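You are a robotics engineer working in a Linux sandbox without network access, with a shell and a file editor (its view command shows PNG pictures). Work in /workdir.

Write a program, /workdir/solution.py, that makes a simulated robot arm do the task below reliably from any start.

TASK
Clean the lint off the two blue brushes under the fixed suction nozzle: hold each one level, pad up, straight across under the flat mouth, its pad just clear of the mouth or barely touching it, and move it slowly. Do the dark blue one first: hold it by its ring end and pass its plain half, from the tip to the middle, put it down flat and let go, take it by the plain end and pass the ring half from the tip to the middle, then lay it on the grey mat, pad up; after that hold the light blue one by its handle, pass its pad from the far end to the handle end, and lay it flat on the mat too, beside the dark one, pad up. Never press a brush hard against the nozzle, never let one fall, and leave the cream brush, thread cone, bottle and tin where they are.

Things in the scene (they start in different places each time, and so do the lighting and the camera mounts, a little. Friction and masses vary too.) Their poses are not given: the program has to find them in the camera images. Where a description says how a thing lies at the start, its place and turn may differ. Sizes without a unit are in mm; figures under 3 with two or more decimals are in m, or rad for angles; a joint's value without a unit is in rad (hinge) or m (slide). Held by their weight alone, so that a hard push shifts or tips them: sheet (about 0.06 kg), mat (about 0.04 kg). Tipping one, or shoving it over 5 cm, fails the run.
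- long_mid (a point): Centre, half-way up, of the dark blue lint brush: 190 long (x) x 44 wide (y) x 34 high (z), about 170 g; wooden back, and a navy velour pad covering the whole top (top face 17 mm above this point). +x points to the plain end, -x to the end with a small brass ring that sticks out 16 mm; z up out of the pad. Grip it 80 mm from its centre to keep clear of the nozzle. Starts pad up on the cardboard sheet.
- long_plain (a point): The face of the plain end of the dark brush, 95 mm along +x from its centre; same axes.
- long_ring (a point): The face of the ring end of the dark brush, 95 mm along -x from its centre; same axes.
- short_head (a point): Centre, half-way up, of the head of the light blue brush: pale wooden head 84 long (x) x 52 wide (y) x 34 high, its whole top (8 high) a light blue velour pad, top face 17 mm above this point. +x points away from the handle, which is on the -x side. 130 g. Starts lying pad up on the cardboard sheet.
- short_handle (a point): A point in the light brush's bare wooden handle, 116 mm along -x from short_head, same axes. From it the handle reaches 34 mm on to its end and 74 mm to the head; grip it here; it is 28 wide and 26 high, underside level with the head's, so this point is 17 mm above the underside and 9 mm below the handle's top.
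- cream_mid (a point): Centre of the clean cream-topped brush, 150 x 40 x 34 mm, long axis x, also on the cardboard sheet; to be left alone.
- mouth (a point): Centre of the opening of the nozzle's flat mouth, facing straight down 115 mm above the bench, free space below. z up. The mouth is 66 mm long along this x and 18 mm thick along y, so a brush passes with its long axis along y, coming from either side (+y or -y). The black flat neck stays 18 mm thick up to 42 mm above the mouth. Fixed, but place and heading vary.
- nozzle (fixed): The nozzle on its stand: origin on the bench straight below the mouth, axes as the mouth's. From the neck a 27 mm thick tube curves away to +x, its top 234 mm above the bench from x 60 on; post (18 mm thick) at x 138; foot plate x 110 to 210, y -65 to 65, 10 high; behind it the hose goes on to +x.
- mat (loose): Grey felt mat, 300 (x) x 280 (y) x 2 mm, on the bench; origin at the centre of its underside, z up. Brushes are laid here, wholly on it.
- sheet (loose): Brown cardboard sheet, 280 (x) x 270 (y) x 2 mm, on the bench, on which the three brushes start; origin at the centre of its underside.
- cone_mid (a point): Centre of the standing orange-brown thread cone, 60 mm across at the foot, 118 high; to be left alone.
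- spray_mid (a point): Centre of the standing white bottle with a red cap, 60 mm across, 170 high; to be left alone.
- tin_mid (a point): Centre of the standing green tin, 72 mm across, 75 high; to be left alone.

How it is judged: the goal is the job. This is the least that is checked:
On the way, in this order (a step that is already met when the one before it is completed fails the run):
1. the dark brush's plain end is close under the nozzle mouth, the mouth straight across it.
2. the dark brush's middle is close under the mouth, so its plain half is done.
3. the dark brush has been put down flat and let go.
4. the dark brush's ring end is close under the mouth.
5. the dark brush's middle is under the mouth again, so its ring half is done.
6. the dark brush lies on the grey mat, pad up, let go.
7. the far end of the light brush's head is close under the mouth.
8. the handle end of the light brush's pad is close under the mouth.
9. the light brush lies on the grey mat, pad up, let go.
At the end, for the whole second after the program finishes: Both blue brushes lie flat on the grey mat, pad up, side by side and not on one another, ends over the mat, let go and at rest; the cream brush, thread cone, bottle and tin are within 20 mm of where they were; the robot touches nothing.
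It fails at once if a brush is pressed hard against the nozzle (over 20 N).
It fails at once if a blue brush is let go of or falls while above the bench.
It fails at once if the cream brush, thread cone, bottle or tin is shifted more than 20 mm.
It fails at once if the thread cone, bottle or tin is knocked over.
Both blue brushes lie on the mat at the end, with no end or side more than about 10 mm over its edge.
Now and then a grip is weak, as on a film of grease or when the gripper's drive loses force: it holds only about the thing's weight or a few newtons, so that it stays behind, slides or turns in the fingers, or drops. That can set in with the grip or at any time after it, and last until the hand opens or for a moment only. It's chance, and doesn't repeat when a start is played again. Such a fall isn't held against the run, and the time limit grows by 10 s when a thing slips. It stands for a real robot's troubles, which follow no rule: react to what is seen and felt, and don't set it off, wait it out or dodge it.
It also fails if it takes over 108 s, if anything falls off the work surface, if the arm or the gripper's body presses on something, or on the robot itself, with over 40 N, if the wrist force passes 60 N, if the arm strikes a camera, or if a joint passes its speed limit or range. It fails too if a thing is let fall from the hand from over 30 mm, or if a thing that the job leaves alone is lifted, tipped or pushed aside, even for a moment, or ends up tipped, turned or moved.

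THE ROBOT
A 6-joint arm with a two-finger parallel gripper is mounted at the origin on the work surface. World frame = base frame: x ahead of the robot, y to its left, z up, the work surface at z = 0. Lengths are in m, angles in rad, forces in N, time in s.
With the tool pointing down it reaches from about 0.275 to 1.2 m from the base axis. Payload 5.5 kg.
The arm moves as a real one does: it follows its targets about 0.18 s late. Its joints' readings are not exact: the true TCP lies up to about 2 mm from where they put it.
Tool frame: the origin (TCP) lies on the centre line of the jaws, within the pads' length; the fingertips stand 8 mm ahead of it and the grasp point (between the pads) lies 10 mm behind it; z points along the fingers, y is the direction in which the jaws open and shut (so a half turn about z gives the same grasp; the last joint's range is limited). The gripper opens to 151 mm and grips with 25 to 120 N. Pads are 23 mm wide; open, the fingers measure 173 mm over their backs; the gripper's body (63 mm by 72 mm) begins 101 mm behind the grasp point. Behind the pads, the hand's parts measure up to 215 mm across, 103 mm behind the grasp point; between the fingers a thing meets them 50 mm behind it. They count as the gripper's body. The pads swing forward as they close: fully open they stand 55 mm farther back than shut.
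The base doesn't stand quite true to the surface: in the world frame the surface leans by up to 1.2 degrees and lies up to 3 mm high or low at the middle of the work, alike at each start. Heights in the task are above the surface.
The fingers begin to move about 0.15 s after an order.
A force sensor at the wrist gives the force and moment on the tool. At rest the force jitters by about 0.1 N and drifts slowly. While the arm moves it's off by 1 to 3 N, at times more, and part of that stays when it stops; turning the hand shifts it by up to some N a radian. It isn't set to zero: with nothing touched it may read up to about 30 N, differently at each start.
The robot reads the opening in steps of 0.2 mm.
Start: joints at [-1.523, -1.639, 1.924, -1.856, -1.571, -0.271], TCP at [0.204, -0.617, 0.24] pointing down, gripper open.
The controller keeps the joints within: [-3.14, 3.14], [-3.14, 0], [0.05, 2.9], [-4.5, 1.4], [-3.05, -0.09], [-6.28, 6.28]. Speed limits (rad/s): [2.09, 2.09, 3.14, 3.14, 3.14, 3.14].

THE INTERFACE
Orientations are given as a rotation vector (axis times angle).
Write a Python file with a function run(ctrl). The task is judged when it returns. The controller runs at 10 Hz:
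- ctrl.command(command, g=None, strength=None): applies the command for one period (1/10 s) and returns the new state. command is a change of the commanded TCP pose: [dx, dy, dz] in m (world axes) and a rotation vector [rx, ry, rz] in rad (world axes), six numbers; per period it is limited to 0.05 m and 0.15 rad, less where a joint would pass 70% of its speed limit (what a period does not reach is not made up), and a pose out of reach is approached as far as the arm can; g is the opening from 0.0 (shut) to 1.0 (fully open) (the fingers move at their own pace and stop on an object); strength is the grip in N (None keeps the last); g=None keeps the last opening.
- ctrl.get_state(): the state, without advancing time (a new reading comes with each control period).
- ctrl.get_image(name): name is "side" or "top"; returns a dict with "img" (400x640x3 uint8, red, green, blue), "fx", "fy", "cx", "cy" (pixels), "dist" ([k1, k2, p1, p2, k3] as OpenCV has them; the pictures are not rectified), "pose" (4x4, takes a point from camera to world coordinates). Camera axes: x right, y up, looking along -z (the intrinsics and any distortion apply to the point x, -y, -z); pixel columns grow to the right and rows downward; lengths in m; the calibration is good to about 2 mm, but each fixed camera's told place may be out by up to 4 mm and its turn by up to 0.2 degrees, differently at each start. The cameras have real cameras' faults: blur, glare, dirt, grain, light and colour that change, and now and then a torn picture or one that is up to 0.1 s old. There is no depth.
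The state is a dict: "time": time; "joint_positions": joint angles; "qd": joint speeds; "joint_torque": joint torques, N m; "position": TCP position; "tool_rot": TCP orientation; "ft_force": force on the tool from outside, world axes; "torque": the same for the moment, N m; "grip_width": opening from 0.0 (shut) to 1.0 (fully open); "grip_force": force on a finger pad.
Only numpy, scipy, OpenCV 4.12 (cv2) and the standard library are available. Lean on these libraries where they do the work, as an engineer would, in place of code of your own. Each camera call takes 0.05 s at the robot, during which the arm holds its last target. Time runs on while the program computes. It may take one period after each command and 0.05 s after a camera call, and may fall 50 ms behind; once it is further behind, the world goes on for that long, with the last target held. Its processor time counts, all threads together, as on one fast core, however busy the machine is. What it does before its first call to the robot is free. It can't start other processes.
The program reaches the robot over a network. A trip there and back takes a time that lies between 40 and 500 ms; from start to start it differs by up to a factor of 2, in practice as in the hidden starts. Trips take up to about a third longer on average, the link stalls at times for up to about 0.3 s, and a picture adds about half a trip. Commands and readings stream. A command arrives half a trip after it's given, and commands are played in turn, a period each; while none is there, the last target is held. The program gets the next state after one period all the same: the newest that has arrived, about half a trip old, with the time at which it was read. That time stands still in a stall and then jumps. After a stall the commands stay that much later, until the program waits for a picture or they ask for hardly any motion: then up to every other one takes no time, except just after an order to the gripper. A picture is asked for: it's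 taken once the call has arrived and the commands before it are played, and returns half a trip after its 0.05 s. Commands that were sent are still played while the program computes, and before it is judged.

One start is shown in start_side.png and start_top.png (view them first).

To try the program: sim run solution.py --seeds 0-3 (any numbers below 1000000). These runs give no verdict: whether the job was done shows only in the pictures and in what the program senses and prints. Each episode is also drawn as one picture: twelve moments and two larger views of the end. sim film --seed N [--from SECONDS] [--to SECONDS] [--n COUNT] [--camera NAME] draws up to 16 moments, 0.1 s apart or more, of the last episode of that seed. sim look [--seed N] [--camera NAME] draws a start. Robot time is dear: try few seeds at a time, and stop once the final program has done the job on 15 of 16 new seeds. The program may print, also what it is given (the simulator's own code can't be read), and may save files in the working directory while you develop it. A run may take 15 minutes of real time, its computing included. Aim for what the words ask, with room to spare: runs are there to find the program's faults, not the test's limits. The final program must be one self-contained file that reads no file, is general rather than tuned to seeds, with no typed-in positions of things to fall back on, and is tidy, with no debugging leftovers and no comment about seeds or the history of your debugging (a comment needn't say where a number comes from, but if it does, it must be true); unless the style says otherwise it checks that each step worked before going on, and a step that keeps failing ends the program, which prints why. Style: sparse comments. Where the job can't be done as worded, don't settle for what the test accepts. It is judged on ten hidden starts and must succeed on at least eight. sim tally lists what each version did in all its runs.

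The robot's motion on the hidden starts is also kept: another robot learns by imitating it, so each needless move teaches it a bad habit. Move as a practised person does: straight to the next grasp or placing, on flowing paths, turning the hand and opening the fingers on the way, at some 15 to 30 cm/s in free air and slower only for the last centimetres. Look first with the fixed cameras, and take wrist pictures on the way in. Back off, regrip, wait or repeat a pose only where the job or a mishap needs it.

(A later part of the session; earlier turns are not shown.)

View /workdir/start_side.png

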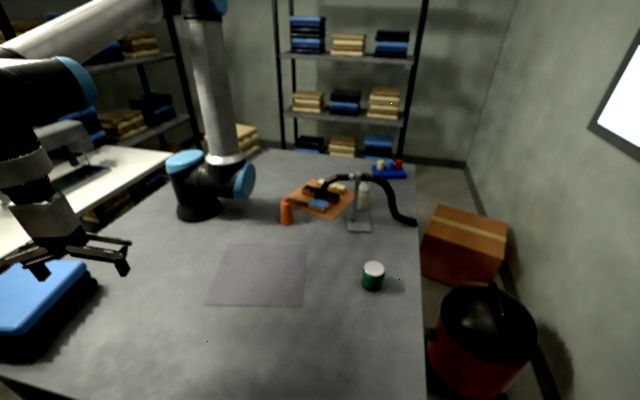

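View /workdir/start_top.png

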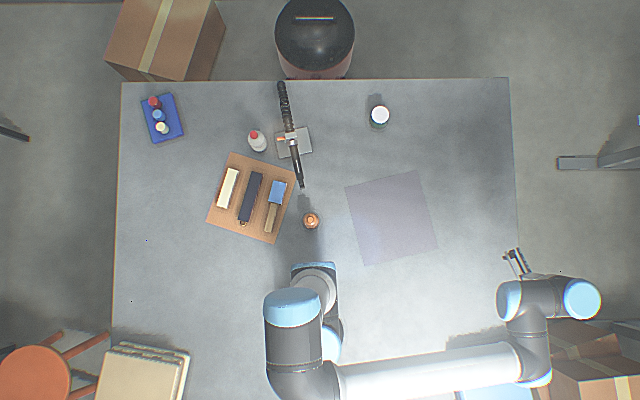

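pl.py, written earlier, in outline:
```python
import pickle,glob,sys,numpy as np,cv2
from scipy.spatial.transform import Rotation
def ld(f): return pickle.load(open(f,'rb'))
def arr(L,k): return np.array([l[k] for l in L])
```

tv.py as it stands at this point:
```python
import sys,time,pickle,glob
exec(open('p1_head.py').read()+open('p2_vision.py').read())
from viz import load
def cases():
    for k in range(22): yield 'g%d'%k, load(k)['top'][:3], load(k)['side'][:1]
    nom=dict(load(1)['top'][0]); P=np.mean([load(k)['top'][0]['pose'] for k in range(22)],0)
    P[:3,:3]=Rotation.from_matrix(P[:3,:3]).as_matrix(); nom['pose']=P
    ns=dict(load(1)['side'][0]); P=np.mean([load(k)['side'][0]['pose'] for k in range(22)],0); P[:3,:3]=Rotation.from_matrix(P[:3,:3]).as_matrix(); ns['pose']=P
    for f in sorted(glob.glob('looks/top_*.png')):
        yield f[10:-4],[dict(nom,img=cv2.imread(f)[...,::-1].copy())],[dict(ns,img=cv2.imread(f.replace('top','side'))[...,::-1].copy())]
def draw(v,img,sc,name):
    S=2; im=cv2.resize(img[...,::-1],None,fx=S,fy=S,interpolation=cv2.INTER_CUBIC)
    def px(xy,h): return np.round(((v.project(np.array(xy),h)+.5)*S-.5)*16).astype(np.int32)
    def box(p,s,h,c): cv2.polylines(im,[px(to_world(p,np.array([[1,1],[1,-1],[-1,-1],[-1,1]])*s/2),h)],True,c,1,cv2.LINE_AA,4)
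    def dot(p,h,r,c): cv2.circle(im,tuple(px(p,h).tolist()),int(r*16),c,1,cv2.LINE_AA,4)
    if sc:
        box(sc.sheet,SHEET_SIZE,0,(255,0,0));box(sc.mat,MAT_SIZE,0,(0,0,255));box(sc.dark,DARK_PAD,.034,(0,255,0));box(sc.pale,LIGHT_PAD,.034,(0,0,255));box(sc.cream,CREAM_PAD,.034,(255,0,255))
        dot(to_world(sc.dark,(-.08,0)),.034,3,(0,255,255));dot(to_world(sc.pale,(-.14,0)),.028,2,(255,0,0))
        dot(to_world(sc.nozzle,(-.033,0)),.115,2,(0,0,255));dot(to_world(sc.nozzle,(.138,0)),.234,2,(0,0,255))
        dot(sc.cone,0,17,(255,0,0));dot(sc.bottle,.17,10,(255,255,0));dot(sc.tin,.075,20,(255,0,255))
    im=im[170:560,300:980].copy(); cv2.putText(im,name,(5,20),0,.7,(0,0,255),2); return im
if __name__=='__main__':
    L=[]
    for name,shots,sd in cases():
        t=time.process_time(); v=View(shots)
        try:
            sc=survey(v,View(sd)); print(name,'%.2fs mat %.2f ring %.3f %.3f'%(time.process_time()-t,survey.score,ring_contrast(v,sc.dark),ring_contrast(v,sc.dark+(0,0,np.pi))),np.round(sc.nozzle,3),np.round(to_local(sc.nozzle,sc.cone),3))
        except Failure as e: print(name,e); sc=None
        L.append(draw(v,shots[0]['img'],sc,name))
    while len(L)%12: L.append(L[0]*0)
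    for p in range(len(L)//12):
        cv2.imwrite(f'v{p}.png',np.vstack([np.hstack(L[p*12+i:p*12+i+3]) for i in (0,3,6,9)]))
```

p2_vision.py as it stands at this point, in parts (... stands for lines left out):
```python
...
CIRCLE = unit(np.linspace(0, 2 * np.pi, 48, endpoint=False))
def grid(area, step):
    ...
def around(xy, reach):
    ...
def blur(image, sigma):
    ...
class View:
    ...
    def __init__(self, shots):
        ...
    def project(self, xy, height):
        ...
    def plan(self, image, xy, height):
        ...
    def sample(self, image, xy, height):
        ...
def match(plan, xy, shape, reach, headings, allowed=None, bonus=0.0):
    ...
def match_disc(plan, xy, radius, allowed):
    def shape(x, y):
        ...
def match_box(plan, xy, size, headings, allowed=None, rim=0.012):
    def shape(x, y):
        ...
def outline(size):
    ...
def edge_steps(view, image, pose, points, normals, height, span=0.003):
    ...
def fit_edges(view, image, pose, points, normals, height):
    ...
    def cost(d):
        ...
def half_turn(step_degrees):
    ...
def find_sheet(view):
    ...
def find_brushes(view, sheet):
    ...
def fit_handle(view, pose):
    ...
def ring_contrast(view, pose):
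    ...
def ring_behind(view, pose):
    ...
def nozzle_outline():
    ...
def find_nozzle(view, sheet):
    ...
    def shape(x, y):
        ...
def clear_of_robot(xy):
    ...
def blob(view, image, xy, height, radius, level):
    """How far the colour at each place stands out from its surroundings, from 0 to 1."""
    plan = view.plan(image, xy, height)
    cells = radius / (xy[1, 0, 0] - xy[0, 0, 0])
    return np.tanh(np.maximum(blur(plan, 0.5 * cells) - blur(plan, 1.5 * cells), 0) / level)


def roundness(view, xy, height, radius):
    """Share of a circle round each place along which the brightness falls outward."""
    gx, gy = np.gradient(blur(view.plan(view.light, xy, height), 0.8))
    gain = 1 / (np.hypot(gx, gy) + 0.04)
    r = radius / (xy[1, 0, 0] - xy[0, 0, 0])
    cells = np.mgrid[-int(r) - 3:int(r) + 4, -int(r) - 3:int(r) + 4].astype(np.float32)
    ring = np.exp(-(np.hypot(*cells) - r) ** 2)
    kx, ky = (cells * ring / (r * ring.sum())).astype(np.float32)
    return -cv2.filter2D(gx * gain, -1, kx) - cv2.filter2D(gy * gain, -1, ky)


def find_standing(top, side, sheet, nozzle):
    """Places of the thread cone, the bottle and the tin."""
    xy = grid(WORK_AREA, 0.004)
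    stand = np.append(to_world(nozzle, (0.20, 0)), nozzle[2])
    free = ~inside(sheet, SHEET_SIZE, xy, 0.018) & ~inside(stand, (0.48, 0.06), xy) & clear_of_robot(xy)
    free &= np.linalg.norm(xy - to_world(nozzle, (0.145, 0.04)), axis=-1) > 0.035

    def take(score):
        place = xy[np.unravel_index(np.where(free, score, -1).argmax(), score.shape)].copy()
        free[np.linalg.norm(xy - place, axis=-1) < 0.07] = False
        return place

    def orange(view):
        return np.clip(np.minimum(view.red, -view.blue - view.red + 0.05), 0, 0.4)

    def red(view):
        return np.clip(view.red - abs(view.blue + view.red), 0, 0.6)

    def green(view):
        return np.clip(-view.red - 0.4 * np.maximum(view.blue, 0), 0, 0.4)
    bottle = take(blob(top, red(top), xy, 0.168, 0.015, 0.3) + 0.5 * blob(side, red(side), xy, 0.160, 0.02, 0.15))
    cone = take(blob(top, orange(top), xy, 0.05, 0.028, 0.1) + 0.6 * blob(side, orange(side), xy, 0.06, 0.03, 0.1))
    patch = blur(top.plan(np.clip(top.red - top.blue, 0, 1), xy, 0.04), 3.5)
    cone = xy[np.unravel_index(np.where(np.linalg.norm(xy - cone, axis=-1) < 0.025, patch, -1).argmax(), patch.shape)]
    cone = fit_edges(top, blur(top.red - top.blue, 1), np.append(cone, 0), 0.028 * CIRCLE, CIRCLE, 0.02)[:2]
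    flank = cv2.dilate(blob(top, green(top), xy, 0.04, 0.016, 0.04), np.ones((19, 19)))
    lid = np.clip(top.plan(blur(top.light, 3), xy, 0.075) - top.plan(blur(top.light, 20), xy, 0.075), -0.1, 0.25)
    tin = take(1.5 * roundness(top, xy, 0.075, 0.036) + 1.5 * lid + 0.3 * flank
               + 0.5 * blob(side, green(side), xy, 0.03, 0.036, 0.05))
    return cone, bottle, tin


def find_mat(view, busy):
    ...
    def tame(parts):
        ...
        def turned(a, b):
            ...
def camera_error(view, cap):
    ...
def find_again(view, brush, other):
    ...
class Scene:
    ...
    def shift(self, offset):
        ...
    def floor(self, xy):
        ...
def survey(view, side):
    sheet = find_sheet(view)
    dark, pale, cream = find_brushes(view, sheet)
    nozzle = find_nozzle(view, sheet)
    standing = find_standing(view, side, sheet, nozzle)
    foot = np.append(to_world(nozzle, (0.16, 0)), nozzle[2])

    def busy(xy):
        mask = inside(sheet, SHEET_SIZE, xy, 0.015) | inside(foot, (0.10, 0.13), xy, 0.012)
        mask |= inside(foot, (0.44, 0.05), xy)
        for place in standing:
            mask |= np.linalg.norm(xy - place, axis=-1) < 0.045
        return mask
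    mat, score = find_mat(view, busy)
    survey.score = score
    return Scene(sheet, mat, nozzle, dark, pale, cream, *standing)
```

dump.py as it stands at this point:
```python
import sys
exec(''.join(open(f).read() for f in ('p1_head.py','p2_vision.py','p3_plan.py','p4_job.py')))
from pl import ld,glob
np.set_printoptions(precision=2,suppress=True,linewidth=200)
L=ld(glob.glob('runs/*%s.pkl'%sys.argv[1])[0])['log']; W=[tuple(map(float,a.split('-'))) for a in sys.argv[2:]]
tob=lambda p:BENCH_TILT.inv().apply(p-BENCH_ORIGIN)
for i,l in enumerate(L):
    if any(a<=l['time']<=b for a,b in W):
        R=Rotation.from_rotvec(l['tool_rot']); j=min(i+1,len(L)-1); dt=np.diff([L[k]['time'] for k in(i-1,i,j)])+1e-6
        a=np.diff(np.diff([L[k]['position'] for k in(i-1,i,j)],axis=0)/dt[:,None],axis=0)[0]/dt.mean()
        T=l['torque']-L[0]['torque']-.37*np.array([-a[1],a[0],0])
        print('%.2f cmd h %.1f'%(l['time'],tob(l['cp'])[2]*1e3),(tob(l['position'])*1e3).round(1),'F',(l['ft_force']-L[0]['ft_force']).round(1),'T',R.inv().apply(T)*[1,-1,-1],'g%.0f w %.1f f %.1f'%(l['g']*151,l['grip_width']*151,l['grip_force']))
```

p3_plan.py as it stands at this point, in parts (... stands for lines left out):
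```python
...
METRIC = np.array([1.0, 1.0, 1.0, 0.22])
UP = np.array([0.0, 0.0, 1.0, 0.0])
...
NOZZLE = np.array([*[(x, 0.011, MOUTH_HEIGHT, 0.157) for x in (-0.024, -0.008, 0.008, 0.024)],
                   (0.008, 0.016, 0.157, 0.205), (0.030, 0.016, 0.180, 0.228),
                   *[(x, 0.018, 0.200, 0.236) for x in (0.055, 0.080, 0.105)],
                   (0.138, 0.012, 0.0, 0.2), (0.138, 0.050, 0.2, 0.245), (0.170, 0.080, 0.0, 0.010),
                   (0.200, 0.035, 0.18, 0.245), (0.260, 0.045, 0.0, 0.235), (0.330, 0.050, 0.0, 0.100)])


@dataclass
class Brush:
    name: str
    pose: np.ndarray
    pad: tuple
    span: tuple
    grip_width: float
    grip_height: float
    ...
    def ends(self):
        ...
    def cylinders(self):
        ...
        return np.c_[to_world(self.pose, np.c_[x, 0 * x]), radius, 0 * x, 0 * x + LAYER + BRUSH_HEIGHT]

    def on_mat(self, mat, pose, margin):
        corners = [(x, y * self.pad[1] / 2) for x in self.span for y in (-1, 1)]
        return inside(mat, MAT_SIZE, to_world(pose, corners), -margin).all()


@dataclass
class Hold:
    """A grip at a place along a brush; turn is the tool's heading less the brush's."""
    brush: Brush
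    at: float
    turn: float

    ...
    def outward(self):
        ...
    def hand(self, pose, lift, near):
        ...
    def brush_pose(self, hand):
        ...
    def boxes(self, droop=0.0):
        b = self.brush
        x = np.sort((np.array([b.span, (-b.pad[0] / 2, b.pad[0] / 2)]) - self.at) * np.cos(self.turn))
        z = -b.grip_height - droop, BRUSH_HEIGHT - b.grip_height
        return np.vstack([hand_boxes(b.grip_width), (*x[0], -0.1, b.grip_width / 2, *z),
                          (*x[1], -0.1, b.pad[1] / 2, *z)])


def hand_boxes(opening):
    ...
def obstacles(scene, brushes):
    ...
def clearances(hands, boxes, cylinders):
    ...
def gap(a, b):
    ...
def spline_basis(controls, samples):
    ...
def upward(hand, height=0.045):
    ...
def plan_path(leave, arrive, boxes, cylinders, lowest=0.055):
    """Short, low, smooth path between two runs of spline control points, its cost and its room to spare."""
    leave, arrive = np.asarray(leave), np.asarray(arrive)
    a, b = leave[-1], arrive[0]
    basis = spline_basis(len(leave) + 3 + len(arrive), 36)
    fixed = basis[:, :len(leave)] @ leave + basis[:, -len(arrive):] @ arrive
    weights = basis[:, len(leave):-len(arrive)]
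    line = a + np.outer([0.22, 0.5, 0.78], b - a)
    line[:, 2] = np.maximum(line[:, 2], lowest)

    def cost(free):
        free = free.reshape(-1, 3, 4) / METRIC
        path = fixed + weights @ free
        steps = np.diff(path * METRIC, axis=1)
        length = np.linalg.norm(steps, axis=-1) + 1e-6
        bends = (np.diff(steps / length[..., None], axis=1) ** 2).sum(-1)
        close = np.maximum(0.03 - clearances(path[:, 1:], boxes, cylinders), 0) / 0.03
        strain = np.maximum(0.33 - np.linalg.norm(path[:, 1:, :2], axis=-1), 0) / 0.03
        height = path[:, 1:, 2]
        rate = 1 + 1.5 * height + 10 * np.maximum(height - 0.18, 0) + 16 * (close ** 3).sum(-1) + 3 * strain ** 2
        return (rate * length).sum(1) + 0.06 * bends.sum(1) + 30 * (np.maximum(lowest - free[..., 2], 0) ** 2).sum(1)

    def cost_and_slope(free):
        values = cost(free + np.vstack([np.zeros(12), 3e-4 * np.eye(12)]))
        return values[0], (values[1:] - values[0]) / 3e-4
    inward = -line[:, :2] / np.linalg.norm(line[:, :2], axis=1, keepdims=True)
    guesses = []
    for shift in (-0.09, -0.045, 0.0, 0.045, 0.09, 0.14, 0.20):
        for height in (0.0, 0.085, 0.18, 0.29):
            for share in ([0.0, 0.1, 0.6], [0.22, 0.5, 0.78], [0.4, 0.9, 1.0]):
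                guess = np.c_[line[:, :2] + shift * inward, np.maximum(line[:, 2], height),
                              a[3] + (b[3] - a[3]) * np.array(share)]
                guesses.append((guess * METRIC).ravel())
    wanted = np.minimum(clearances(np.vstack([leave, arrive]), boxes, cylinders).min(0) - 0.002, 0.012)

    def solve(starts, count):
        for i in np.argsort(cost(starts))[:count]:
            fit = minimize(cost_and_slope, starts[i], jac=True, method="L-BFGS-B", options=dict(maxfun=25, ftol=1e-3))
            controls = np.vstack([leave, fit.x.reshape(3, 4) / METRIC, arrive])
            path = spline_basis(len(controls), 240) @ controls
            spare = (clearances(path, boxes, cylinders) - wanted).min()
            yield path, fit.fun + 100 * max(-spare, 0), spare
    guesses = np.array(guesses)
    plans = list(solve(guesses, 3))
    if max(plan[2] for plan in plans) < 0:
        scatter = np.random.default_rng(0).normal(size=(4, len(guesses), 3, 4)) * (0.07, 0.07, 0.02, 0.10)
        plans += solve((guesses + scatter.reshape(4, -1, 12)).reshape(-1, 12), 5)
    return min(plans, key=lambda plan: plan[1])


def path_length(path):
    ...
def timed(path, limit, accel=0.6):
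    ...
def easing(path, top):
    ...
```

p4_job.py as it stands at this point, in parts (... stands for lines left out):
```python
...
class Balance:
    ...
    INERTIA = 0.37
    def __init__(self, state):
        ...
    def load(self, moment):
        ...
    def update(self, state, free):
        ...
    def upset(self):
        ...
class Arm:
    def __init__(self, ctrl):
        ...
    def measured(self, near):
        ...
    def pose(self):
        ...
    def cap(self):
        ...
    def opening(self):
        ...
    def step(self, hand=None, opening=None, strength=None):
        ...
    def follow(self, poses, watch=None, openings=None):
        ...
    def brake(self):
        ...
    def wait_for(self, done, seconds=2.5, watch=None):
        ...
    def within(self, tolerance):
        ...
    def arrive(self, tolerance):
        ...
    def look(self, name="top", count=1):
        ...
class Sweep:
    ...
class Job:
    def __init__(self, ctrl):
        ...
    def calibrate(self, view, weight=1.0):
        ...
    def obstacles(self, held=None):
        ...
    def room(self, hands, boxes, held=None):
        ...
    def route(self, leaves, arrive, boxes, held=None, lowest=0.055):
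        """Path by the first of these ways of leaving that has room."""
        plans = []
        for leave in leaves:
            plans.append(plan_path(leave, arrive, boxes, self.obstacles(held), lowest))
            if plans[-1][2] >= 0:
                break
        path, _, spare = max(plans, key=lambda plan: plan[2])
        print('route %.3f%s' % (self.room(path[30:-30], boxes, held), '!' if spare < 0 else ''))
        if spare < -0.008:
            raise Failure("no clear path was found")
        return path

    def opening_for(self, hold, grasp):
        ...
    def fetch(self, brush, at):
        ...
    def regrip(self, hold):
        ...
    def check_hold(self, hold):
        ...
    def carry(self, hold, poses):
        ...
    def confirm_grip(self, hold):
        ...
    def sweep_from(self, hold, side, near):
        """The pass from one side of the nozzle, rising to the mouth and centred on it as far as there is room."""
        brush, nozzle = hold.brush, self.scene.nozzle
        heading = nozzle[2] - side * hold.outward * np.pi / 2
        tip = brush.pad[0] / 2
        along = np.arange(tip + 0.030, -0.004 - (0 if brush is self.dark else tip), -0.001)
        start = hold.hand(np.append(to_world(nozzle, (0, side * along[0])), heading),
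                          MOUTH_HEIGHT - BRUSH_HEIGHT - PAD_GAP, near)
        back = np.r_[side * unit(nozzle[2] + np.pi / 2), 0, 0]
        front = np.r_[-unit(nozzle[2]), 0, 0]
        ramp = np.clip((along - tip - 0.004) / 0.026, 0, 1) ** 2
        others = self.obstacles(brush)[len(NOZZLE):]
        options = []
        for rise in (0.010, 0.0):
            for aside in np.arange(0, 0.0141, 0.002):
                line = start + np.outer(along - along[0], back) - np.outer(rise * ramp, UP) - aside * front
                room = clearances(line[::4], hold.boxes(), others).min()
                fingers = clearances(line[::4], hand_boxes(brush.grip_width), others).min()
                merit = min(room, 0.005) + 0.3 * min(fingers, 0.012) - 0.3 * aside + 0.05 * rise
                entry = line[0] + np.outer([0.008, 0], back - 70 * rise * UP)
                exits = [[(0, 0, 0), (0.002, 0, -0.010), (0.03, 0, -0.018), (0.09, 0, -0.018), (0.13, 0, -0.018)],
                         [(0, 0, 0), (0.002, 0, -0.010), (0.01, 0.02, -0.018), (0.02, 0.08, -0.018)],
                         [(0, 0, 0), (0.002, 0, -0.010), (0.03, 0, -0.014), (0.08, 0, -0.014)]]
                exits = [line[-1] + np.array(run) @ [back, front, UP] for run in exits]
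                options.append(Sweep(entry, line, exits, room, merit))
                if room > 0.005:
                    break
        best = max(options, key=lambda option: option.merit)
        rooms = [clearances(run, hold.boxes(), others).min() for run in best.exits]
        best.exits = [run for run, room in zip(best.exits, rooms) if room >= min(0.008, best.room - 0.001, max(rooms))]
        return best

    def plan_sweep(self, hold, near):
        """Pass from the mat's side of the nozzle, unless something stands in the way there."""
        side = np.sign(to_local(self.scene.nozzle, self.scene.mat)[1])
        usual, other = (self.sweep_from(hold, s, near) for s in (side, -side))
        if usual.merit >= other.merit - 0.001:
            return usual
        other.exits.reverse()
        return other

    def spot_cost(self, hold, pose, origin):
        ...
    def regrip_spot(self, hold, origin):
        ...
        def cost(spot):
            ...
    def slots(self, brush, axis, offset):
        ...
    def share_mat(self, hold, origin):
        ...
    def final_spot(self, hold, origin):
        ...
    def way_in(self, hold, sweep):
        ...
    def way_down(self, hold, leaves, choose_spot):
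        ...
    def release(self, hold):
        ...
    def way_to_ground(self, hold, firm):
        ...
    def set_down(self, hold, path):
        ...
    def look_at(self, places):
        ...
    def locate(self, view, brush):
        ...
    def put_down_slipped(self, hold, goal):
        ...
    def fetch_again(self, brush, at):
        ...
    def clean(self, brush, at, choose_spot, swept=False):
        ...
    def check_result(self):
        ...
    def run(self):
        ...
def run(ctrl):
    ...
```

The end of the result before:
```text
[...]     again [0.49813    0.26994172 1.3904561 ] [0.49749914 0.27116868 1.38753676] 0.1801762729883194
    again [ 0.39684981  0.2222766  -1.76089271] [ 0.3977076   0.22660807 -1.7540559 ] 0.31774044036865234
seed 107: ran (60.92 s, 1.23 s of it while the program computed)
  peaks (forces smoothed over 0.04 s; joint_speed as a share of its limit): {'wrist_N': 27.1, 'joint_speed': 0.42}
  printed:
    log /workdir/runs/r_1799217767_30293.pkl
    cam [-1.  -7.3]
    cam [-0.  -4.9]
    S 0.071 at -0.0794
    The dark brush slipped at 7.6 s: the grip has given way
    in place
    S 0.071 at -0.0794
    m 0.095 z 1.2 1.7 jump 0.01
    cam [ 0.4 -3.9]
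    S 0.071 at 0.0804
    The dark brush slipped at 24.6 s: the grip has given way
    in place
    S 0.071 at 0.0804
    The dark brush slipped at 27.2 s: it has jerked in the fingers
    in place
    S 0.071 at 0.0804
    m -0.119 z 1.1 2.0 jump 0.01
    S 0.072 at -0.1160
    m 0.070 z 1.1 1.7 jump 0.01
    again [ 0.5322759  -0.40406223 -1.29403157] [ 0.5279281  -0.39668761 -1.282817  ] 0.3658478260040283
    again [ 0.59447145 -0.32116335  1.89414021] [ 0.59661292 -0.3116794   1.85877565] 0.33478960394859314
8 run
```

```bash
cd /workdir; python3 dump.py 29554 14.2-15.8; cat > rp.py <<'E'
from tv import *
import tv
from pl import ld
d=ld(glob.glob('runs/*%s.pkl'%sys.argv[1])[0]); top=[i[2] for i in d['imgs'][:3]]; side=[d['imgs'][3][2]]
pickle.dump(dict(top=top,side=side),open('looks/x_%s.pkl'%sys.argv[1],'wb'))
v=View(top); sc=survey(v,View(side)); cv2.imwrite('m1.png',cv2.resize(draw(v,top[0]['img'],sc,''),None,fx=2,fy=2))
for k,p in vars(sc).items(): print(k,p.round(3),to_local(sc.nozzle,p).round(3))
E
python3 rp.py 29554
```

View /workdir/m1.png

```text
14.29 cmd h 88.2 [687.8 -30.9  88. ] F [ 1.  -0.1 -1.7] T [-0.2   0.23 -0.09] g0 w 40.7 f 92.7
14.39 cmd h 88.2 [687.3 -33.6  88. ] F [ 0.8  0.1 -1.7] T [-0.21  0.24 -0.08] g0 w 40.7 f 92.7
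14.49 cmd h 87.6 [686.8 -36.3  88. ] F [ 0.9 -0.3 -1.6] T [-0.21  0.24 -0.08] g0 w 40.7 f 92.7
14.59 cmd h 84.9 [686.4 -39.   88. ] F [ 0.4 -0.2 -1.5] T [-0.2   0.22 -0.1 ] g0 w 40.7 f 92.7
14.68 cmd h 79.9 [686.1 -41.1  88. ] F [ 0.3 -0.1 -1.2] T [-0.2   0.24 -0.09] g0 w 40.7 f 92.7
14.79 cmd h 75.2 [685.8 -42.8  87.9] F [ 0.7 -0.3 -1.4] T [-0.21  0.22 -0.09] g0 w 40.7 f 92.7
14.89 cmd h 72.0 [685.5 -43.2  86.8] F [ 0.8 -0.7 -1.1] T [-0.21  0.22 -0.09] g0 w 40.7 f 92.7
14.98 cmd h 69.8 [684.4 -42.3  84.4] F [ 1.6 -0.7  0.3] T [-0.07  0.04 -0.03] g0 w 40.7 f 92.8
15.08 cmd h 67.2 [681.6 -40.3  81.4] F [ 5.   0.7 14.5] T [ 1.26 -0.39  0.22] g0 w 40.7 f 94.6
15.18 cmd h 66.0 [674.1 -36.3  78.3] F [ 4.4  0.7 17. ] T [ 1.04 -0.82  0.18] g0 w 40.7 f 95.1
15.29 cmd h 65.4 [659.1 -30.5  74.6] F [ 0.9  1.  14.6] T [-0.28 -1.21 -0.16] g0 w 40.7 f 95.1
15.39 cmd h 64.9 [641.7 -26.4  71.3] F [-0.7  0.5  6.7] T [-0.58 -0.72 -0.24] g0 w 40.7 f 94.3
15.49 cmd h 61.4 [625.8 -23.9  68.3] F [-0.4  0.1 -2.4] T [-0.23  0.27 -0.08] g0 w 40.7 f 93.3
15.59 cmd h 53.4 [615.5 -22.7  66.5] F [ 0.4 -0.4 -1.5] T [-0.19  0.22 -0.08] g44 w 40.7 f 93.3
15.69 cmd h 43.3 [610.6 -22.2  65.6] F [-0.1  0.1 -1.6] T [-0.19  0.23 -0.08] g44 w 40.7 f 93.3
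15.79 cmd h 34.5 [608.8 -21.7  64. ] F [ 0.3 -0.9 -0.8] T [-0.19  0.23 -0.07] g44 w 40.7 f 93.3
sheet [ 0.524  0.323 -0.002] [-0.223  0.404]
mat [ 0.471 -0.307  0.026] [-0.174 -0.226]
nozzle [ 0.679 -0.112 -0.161] [0. 0.]
dark [ 0.523  0.231 -0.095] [-0.209  0.314]
pale [ 0.573  0.411 -0.032] [-0.188  0.499]
cream [0.522 0.325 0.035] [-0.225  0.406]
cone [0.415 0.036] [-0.284  0.103]
bottle [0.768 0.2  ] [0.038 0.322]
tin [ 0.708 -0.168] [ 0.037 -0.051]
```

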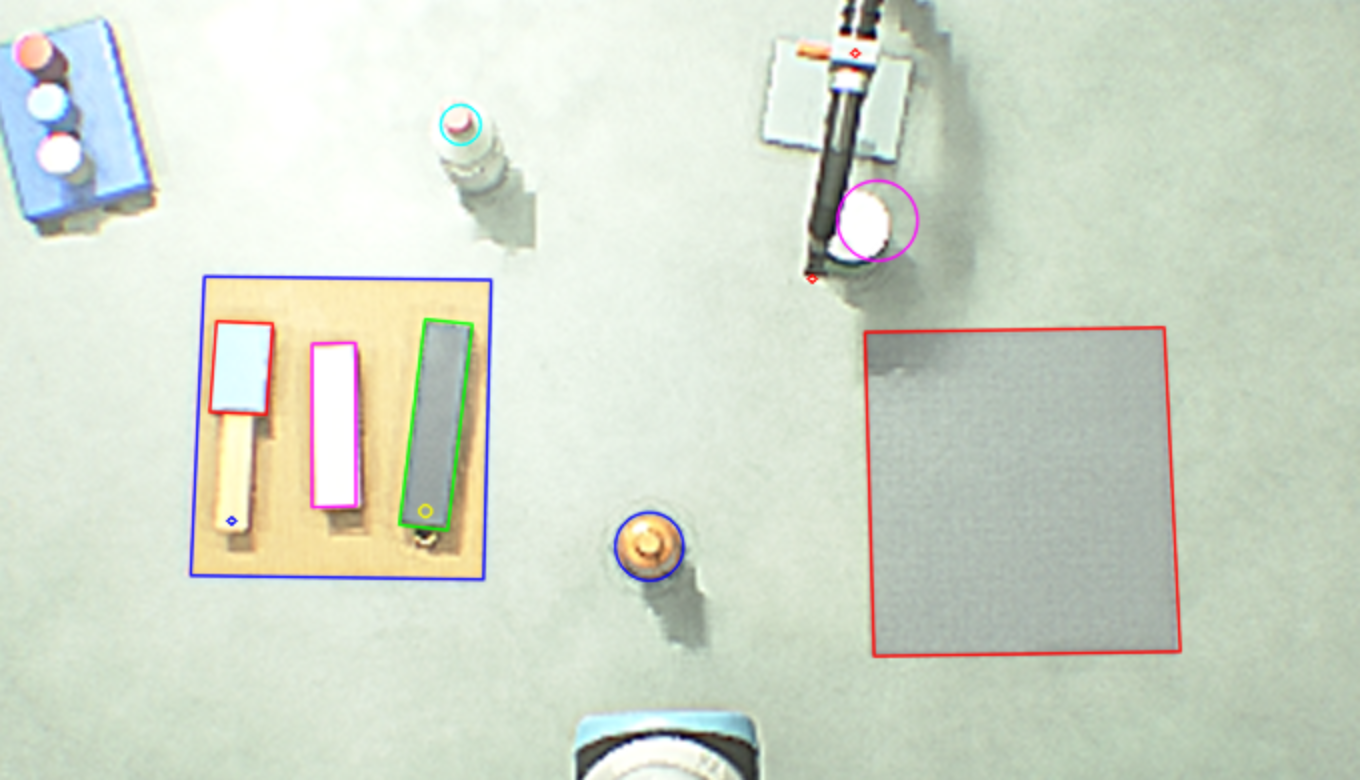

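```bash
cd /workdir; for s in $(seq 200 259); do for c in top side; do f=$(sim look --seed $s --camera $c | cut -d' ' -f2); mv $f looks/${c}_$s.png; done; done
cat > ed.py <<'E'
s=open('p2_vision.py').read()
s=s.replace("def roundness(view, xy, height, radius):","def roundness(view, xy, height, radius, hidden):")
s=s.replace("gain = 1 / (np.hypot(gx, gy) + 0.04)","gain = ~hidden / (np.hypot(gx, gy) + 0.04)")
s=s.replace('''    stand = np.append(to_world(nozzle, (0.20, 0)), nozzle[2])
    free = ~inside(sheet, SHEET_SIZE, xy, 0.018) & ~inside(stand, (0.48, 0.06), xy) & clear_of_robot(xy)
    free &= np.linalg.norm(xy - to_world(nozzle, (0.145, 0.04)), axis=-1) > 0.035

    def take(score):
        place = xy[np.unravel_index(np.where(free, score, -1).argmax(), score.shape)].copy()
''','''    foot = np.append(to_world(nozzle, (0.16, 0)), nozzle[2])
    free = ~inside(sheet, SHEET_SIZE, xy, 0.018) & ~inside(foot, (0.10, 0.13), xy, 0.015) & clear_of_robot(xy)
    under_pipe = inside(foot, (0.40, 0.06), xy)

    def take(score):
        place = xy[np.unravel_index(np.where(free, score, -1).argmax(), score.shape)].copy()
''')
s=s.replace("bottle = take(blob(top, red(top), xy, 0.168, 0.015, 0.3) + 0.5 * blob(side, red(side), xy, 0.160, 0.02, 0.15))","bottle = take(blob(top, red(top), xy, 0.168, 0.015, 0.3) + 0.5 * blob(side, red(side), xy, 0.160, 0.02, 0.15)\n                  - under_pipe)")
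s=s.replace("0.06, 0.03, 0.1))","0.06, 0.03, 0.1)\n                - under_pipe)")
a=s.index("    flank = "); b=s.index("    return cone, bottle, tin")
s=s[:a]+'''
    pipe = np.zeros(top.light.shape, np.uint8)
    spine = np.array([(-0.030, 0.117), (0.0, 0.175), (0.060, 0.221), (0.200, 0.221), (0.270, 0.150)])
    cv2.polylines(pipe, [top.project(to_world(nozzle, spine[:, :1] * (1, 0)), spine[:, 1]).round().astype(np.int32)],
                  False, 1, 12)
    hidden = top.plan(pipe, xy, 0.075) > 0
    light = top.plan(top.light, xy, 0.075)
    lid = blur(np.where(hidden, 0, np.clip(light - cv2.blur(light, (61, 61)), -0.15, 0.25)).astype(np.float32), 4)
    flank = cv2.dilate(blob(top, green(top), xy, 0.04, 0.016, 0.04) * ~hidden, np.ones((19, 19)))
    tin = take(1.5 * roundness(top, xy, 0.075, 0.036, hidden) + 1.5 * lid + 0.3 * flank
               + 0.4 * blob(side, green(side), xy, 0.03, 0.036, 0.05))
'''+s[b:]
open('p2_vision.py','w').write(s)
s=open('p3_plan.py').read()
s=s.replace("z = -b.grip_height - droop, BRUSH_HEIGHT - b.grip_height","z = np.array([-droop, BRUSH_HEIGHT]) - b.grip_height - SINK")
s=s.replace("    wanted = np.minimum(clearances(np.vstack([leave, arrive]), boxes, cylinders).min(0) - 0.002, 0.012)\n","""    at_ends = clearances([leave[0], arrive[-1]], boxes, cylinders).min(0)
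    wanted = np.clip(clearances(np.vstack([leave, arrive]), boxes, cylinders).min(0) - 0.002, 0.0015, 0.012)
    wanted = np.minimum(wanted, at_ends - 0.001)
""")
open('p3_plan.py','w').write(s)
s=open('p4_job.py').read()
a=s.index("                entry = line[0]"); b=s.index("    def plan_sweep")
s=s[:a]+'''                options.append((merit, room, line, line[0] + np.outer([0.008, 0], back - 70 * rise * UP)))
                if room > 0.005:
                    break
        merit, room, line, entry = max(options, key=lambda option: option[0])
        exits = [line[-1] + np.array(run) @ [back, front, UP] for run in EXITS]
        rooms = [clearances(spline_basis(len(run), 30) @ run, hold.boxes(), others).min() for run in exits]
        exits = [run for run, left in zip(exits, rooms) if left >= min(0.008, room - 0.001, max(rooms))]
        return Sweep(entry, line, exits, room, merit)

'''+s[b:]
s=s.replace("""        if usual.merit >= other.merit - 0.001:
            return usual
        other.exits.reverse()
        return other
""","""        return usual if usual.merit >= other.merit - 0.001 else other
""")
s=s.replace("""        exits = [line[-1] + np.array(run) @ [back, front, UP] for run in EXITS]
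""","""        runs = [BACK_OUT, FRONT_OUT] if side * to_local(nozzle, self.scene.mat)[1] > 0 else [FRONT_OUT, BACK_OUT]
        exits = [line[-1] + (run * (1, 1, dip)) @ [back, front, UP] for dip in (0.018, 0.0005) for run in runs]
""")
s=s.replace("""@dataclass
class Sweep:""","""# Ways out from under the mouth: metres back along the brush, metres off the nozzle's front, share of the dip.
BACK_OUT = np.array([(0, 0, 0), (0.002, 0, -0.55), (0.03, 0, -1), (0.09, 0, -1), (0.13, 0, -1)])
FRONT_OUT = np.array([(0, 0, 0), (0, 0.002, -0.55), (0.005, 0.025, -1), (0.01, 0.06, -1), (0.01, 0.085, -1)])


@dataclass
class Sweep:""")
s=s.replace("if spare < -0.008:","if spare < -0.004:")
open('p4_job.py','w').write(s)
s=open('tv.py').read()
s=s.replace("def draw(","""    for f in sorted(glob.glob('looks/x_*.pkl')):
        d=pickle.load(open(f,'rb')); yield f[6:-4],d['top'],d['side']
def draw(""").replace("sorted(glob.glob('looks/top_*.png'))","sorted(glob.glob('looks/top_*.png'),key=lambda f:int(f[10:-4]))")
s=s.replace("for name,shots,sd in cases():","for name,shots,sd in list(cases())[int(sys.argv[1])*36:][:36]:")
a=s.index("    while len(L)%12")
s=s[:a]+"""    L=[cv2.resize(i,None,fx=.5,fy=.5,interpolation=cv2.INTER_AREA) for i in L]; L+=[L[0]*0]*36
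    cv2.imwrite(f'v{sys.argv[1]}.png',np.vstack([np.hstack(L[i:i+6]) for i in range(0,36,6)]))
"""
s=s.replace("dot(sc.tin,.075,20,(255,0,255))","dot(sc.tin,.075,20,(255,0,255));dot(sc.tin,.075,21,(255,0,255));dot(sc.tin,.075,3,(255,0,255));dot(sc.bottle,.17,12,(255,255,0))")
open('tv.py','w').write(s)
E
python3 ed.py; export OMP_NUM_THREADS=1; for k in 0 1 2 3; do python3 tv.py $k > t$k.txt 2>&1 & done; wait; grep -h -v 'mat' t?.txt; cat t?.txt | awk '$4<5 || $7>$6 {print}'
```

View /workdir/v0.png

View /workdir/v1.png

View /workdir/v2.png

```text
g1 1.78s mat 7.96 ring 0.087 0.153 [ 0.494 -0.029 -0.062] [-0.164 -0.01 ]
g13 1.58s mat 4.54 ring 0.283 0.067 [ 0.632 -0.019  0.279] [-0.18   0.064]
31 1.78s mat 3.05 ring 0.217 0.126 [ 0.61  -0.009  0.255] [-0.18   0.065]
223 1.73s mat 4.54 ring 0.211 0.067 [ 0.665 -0.039  0.264] [-0.211  0.102]
232 1.44s mat 4.18 ring 0.229 0.077 [ 0.589  0.022 -0.053] [-0.207 -0.076]
246 1.53s mat 5.17 ring 0.260 0.271 [0.608 0.054 0.23 ] [-0.239 -0.015]
247 1.84s mat 5.88 ring 0.112 0.114 [ 0.652  0.054 -0.03 ] [-0.259 -0.085]
248 1.69s mat 11.22 ring 0.100 0.136 [ 0.694 -0.069  0.007] [-0.285  0.016]
```

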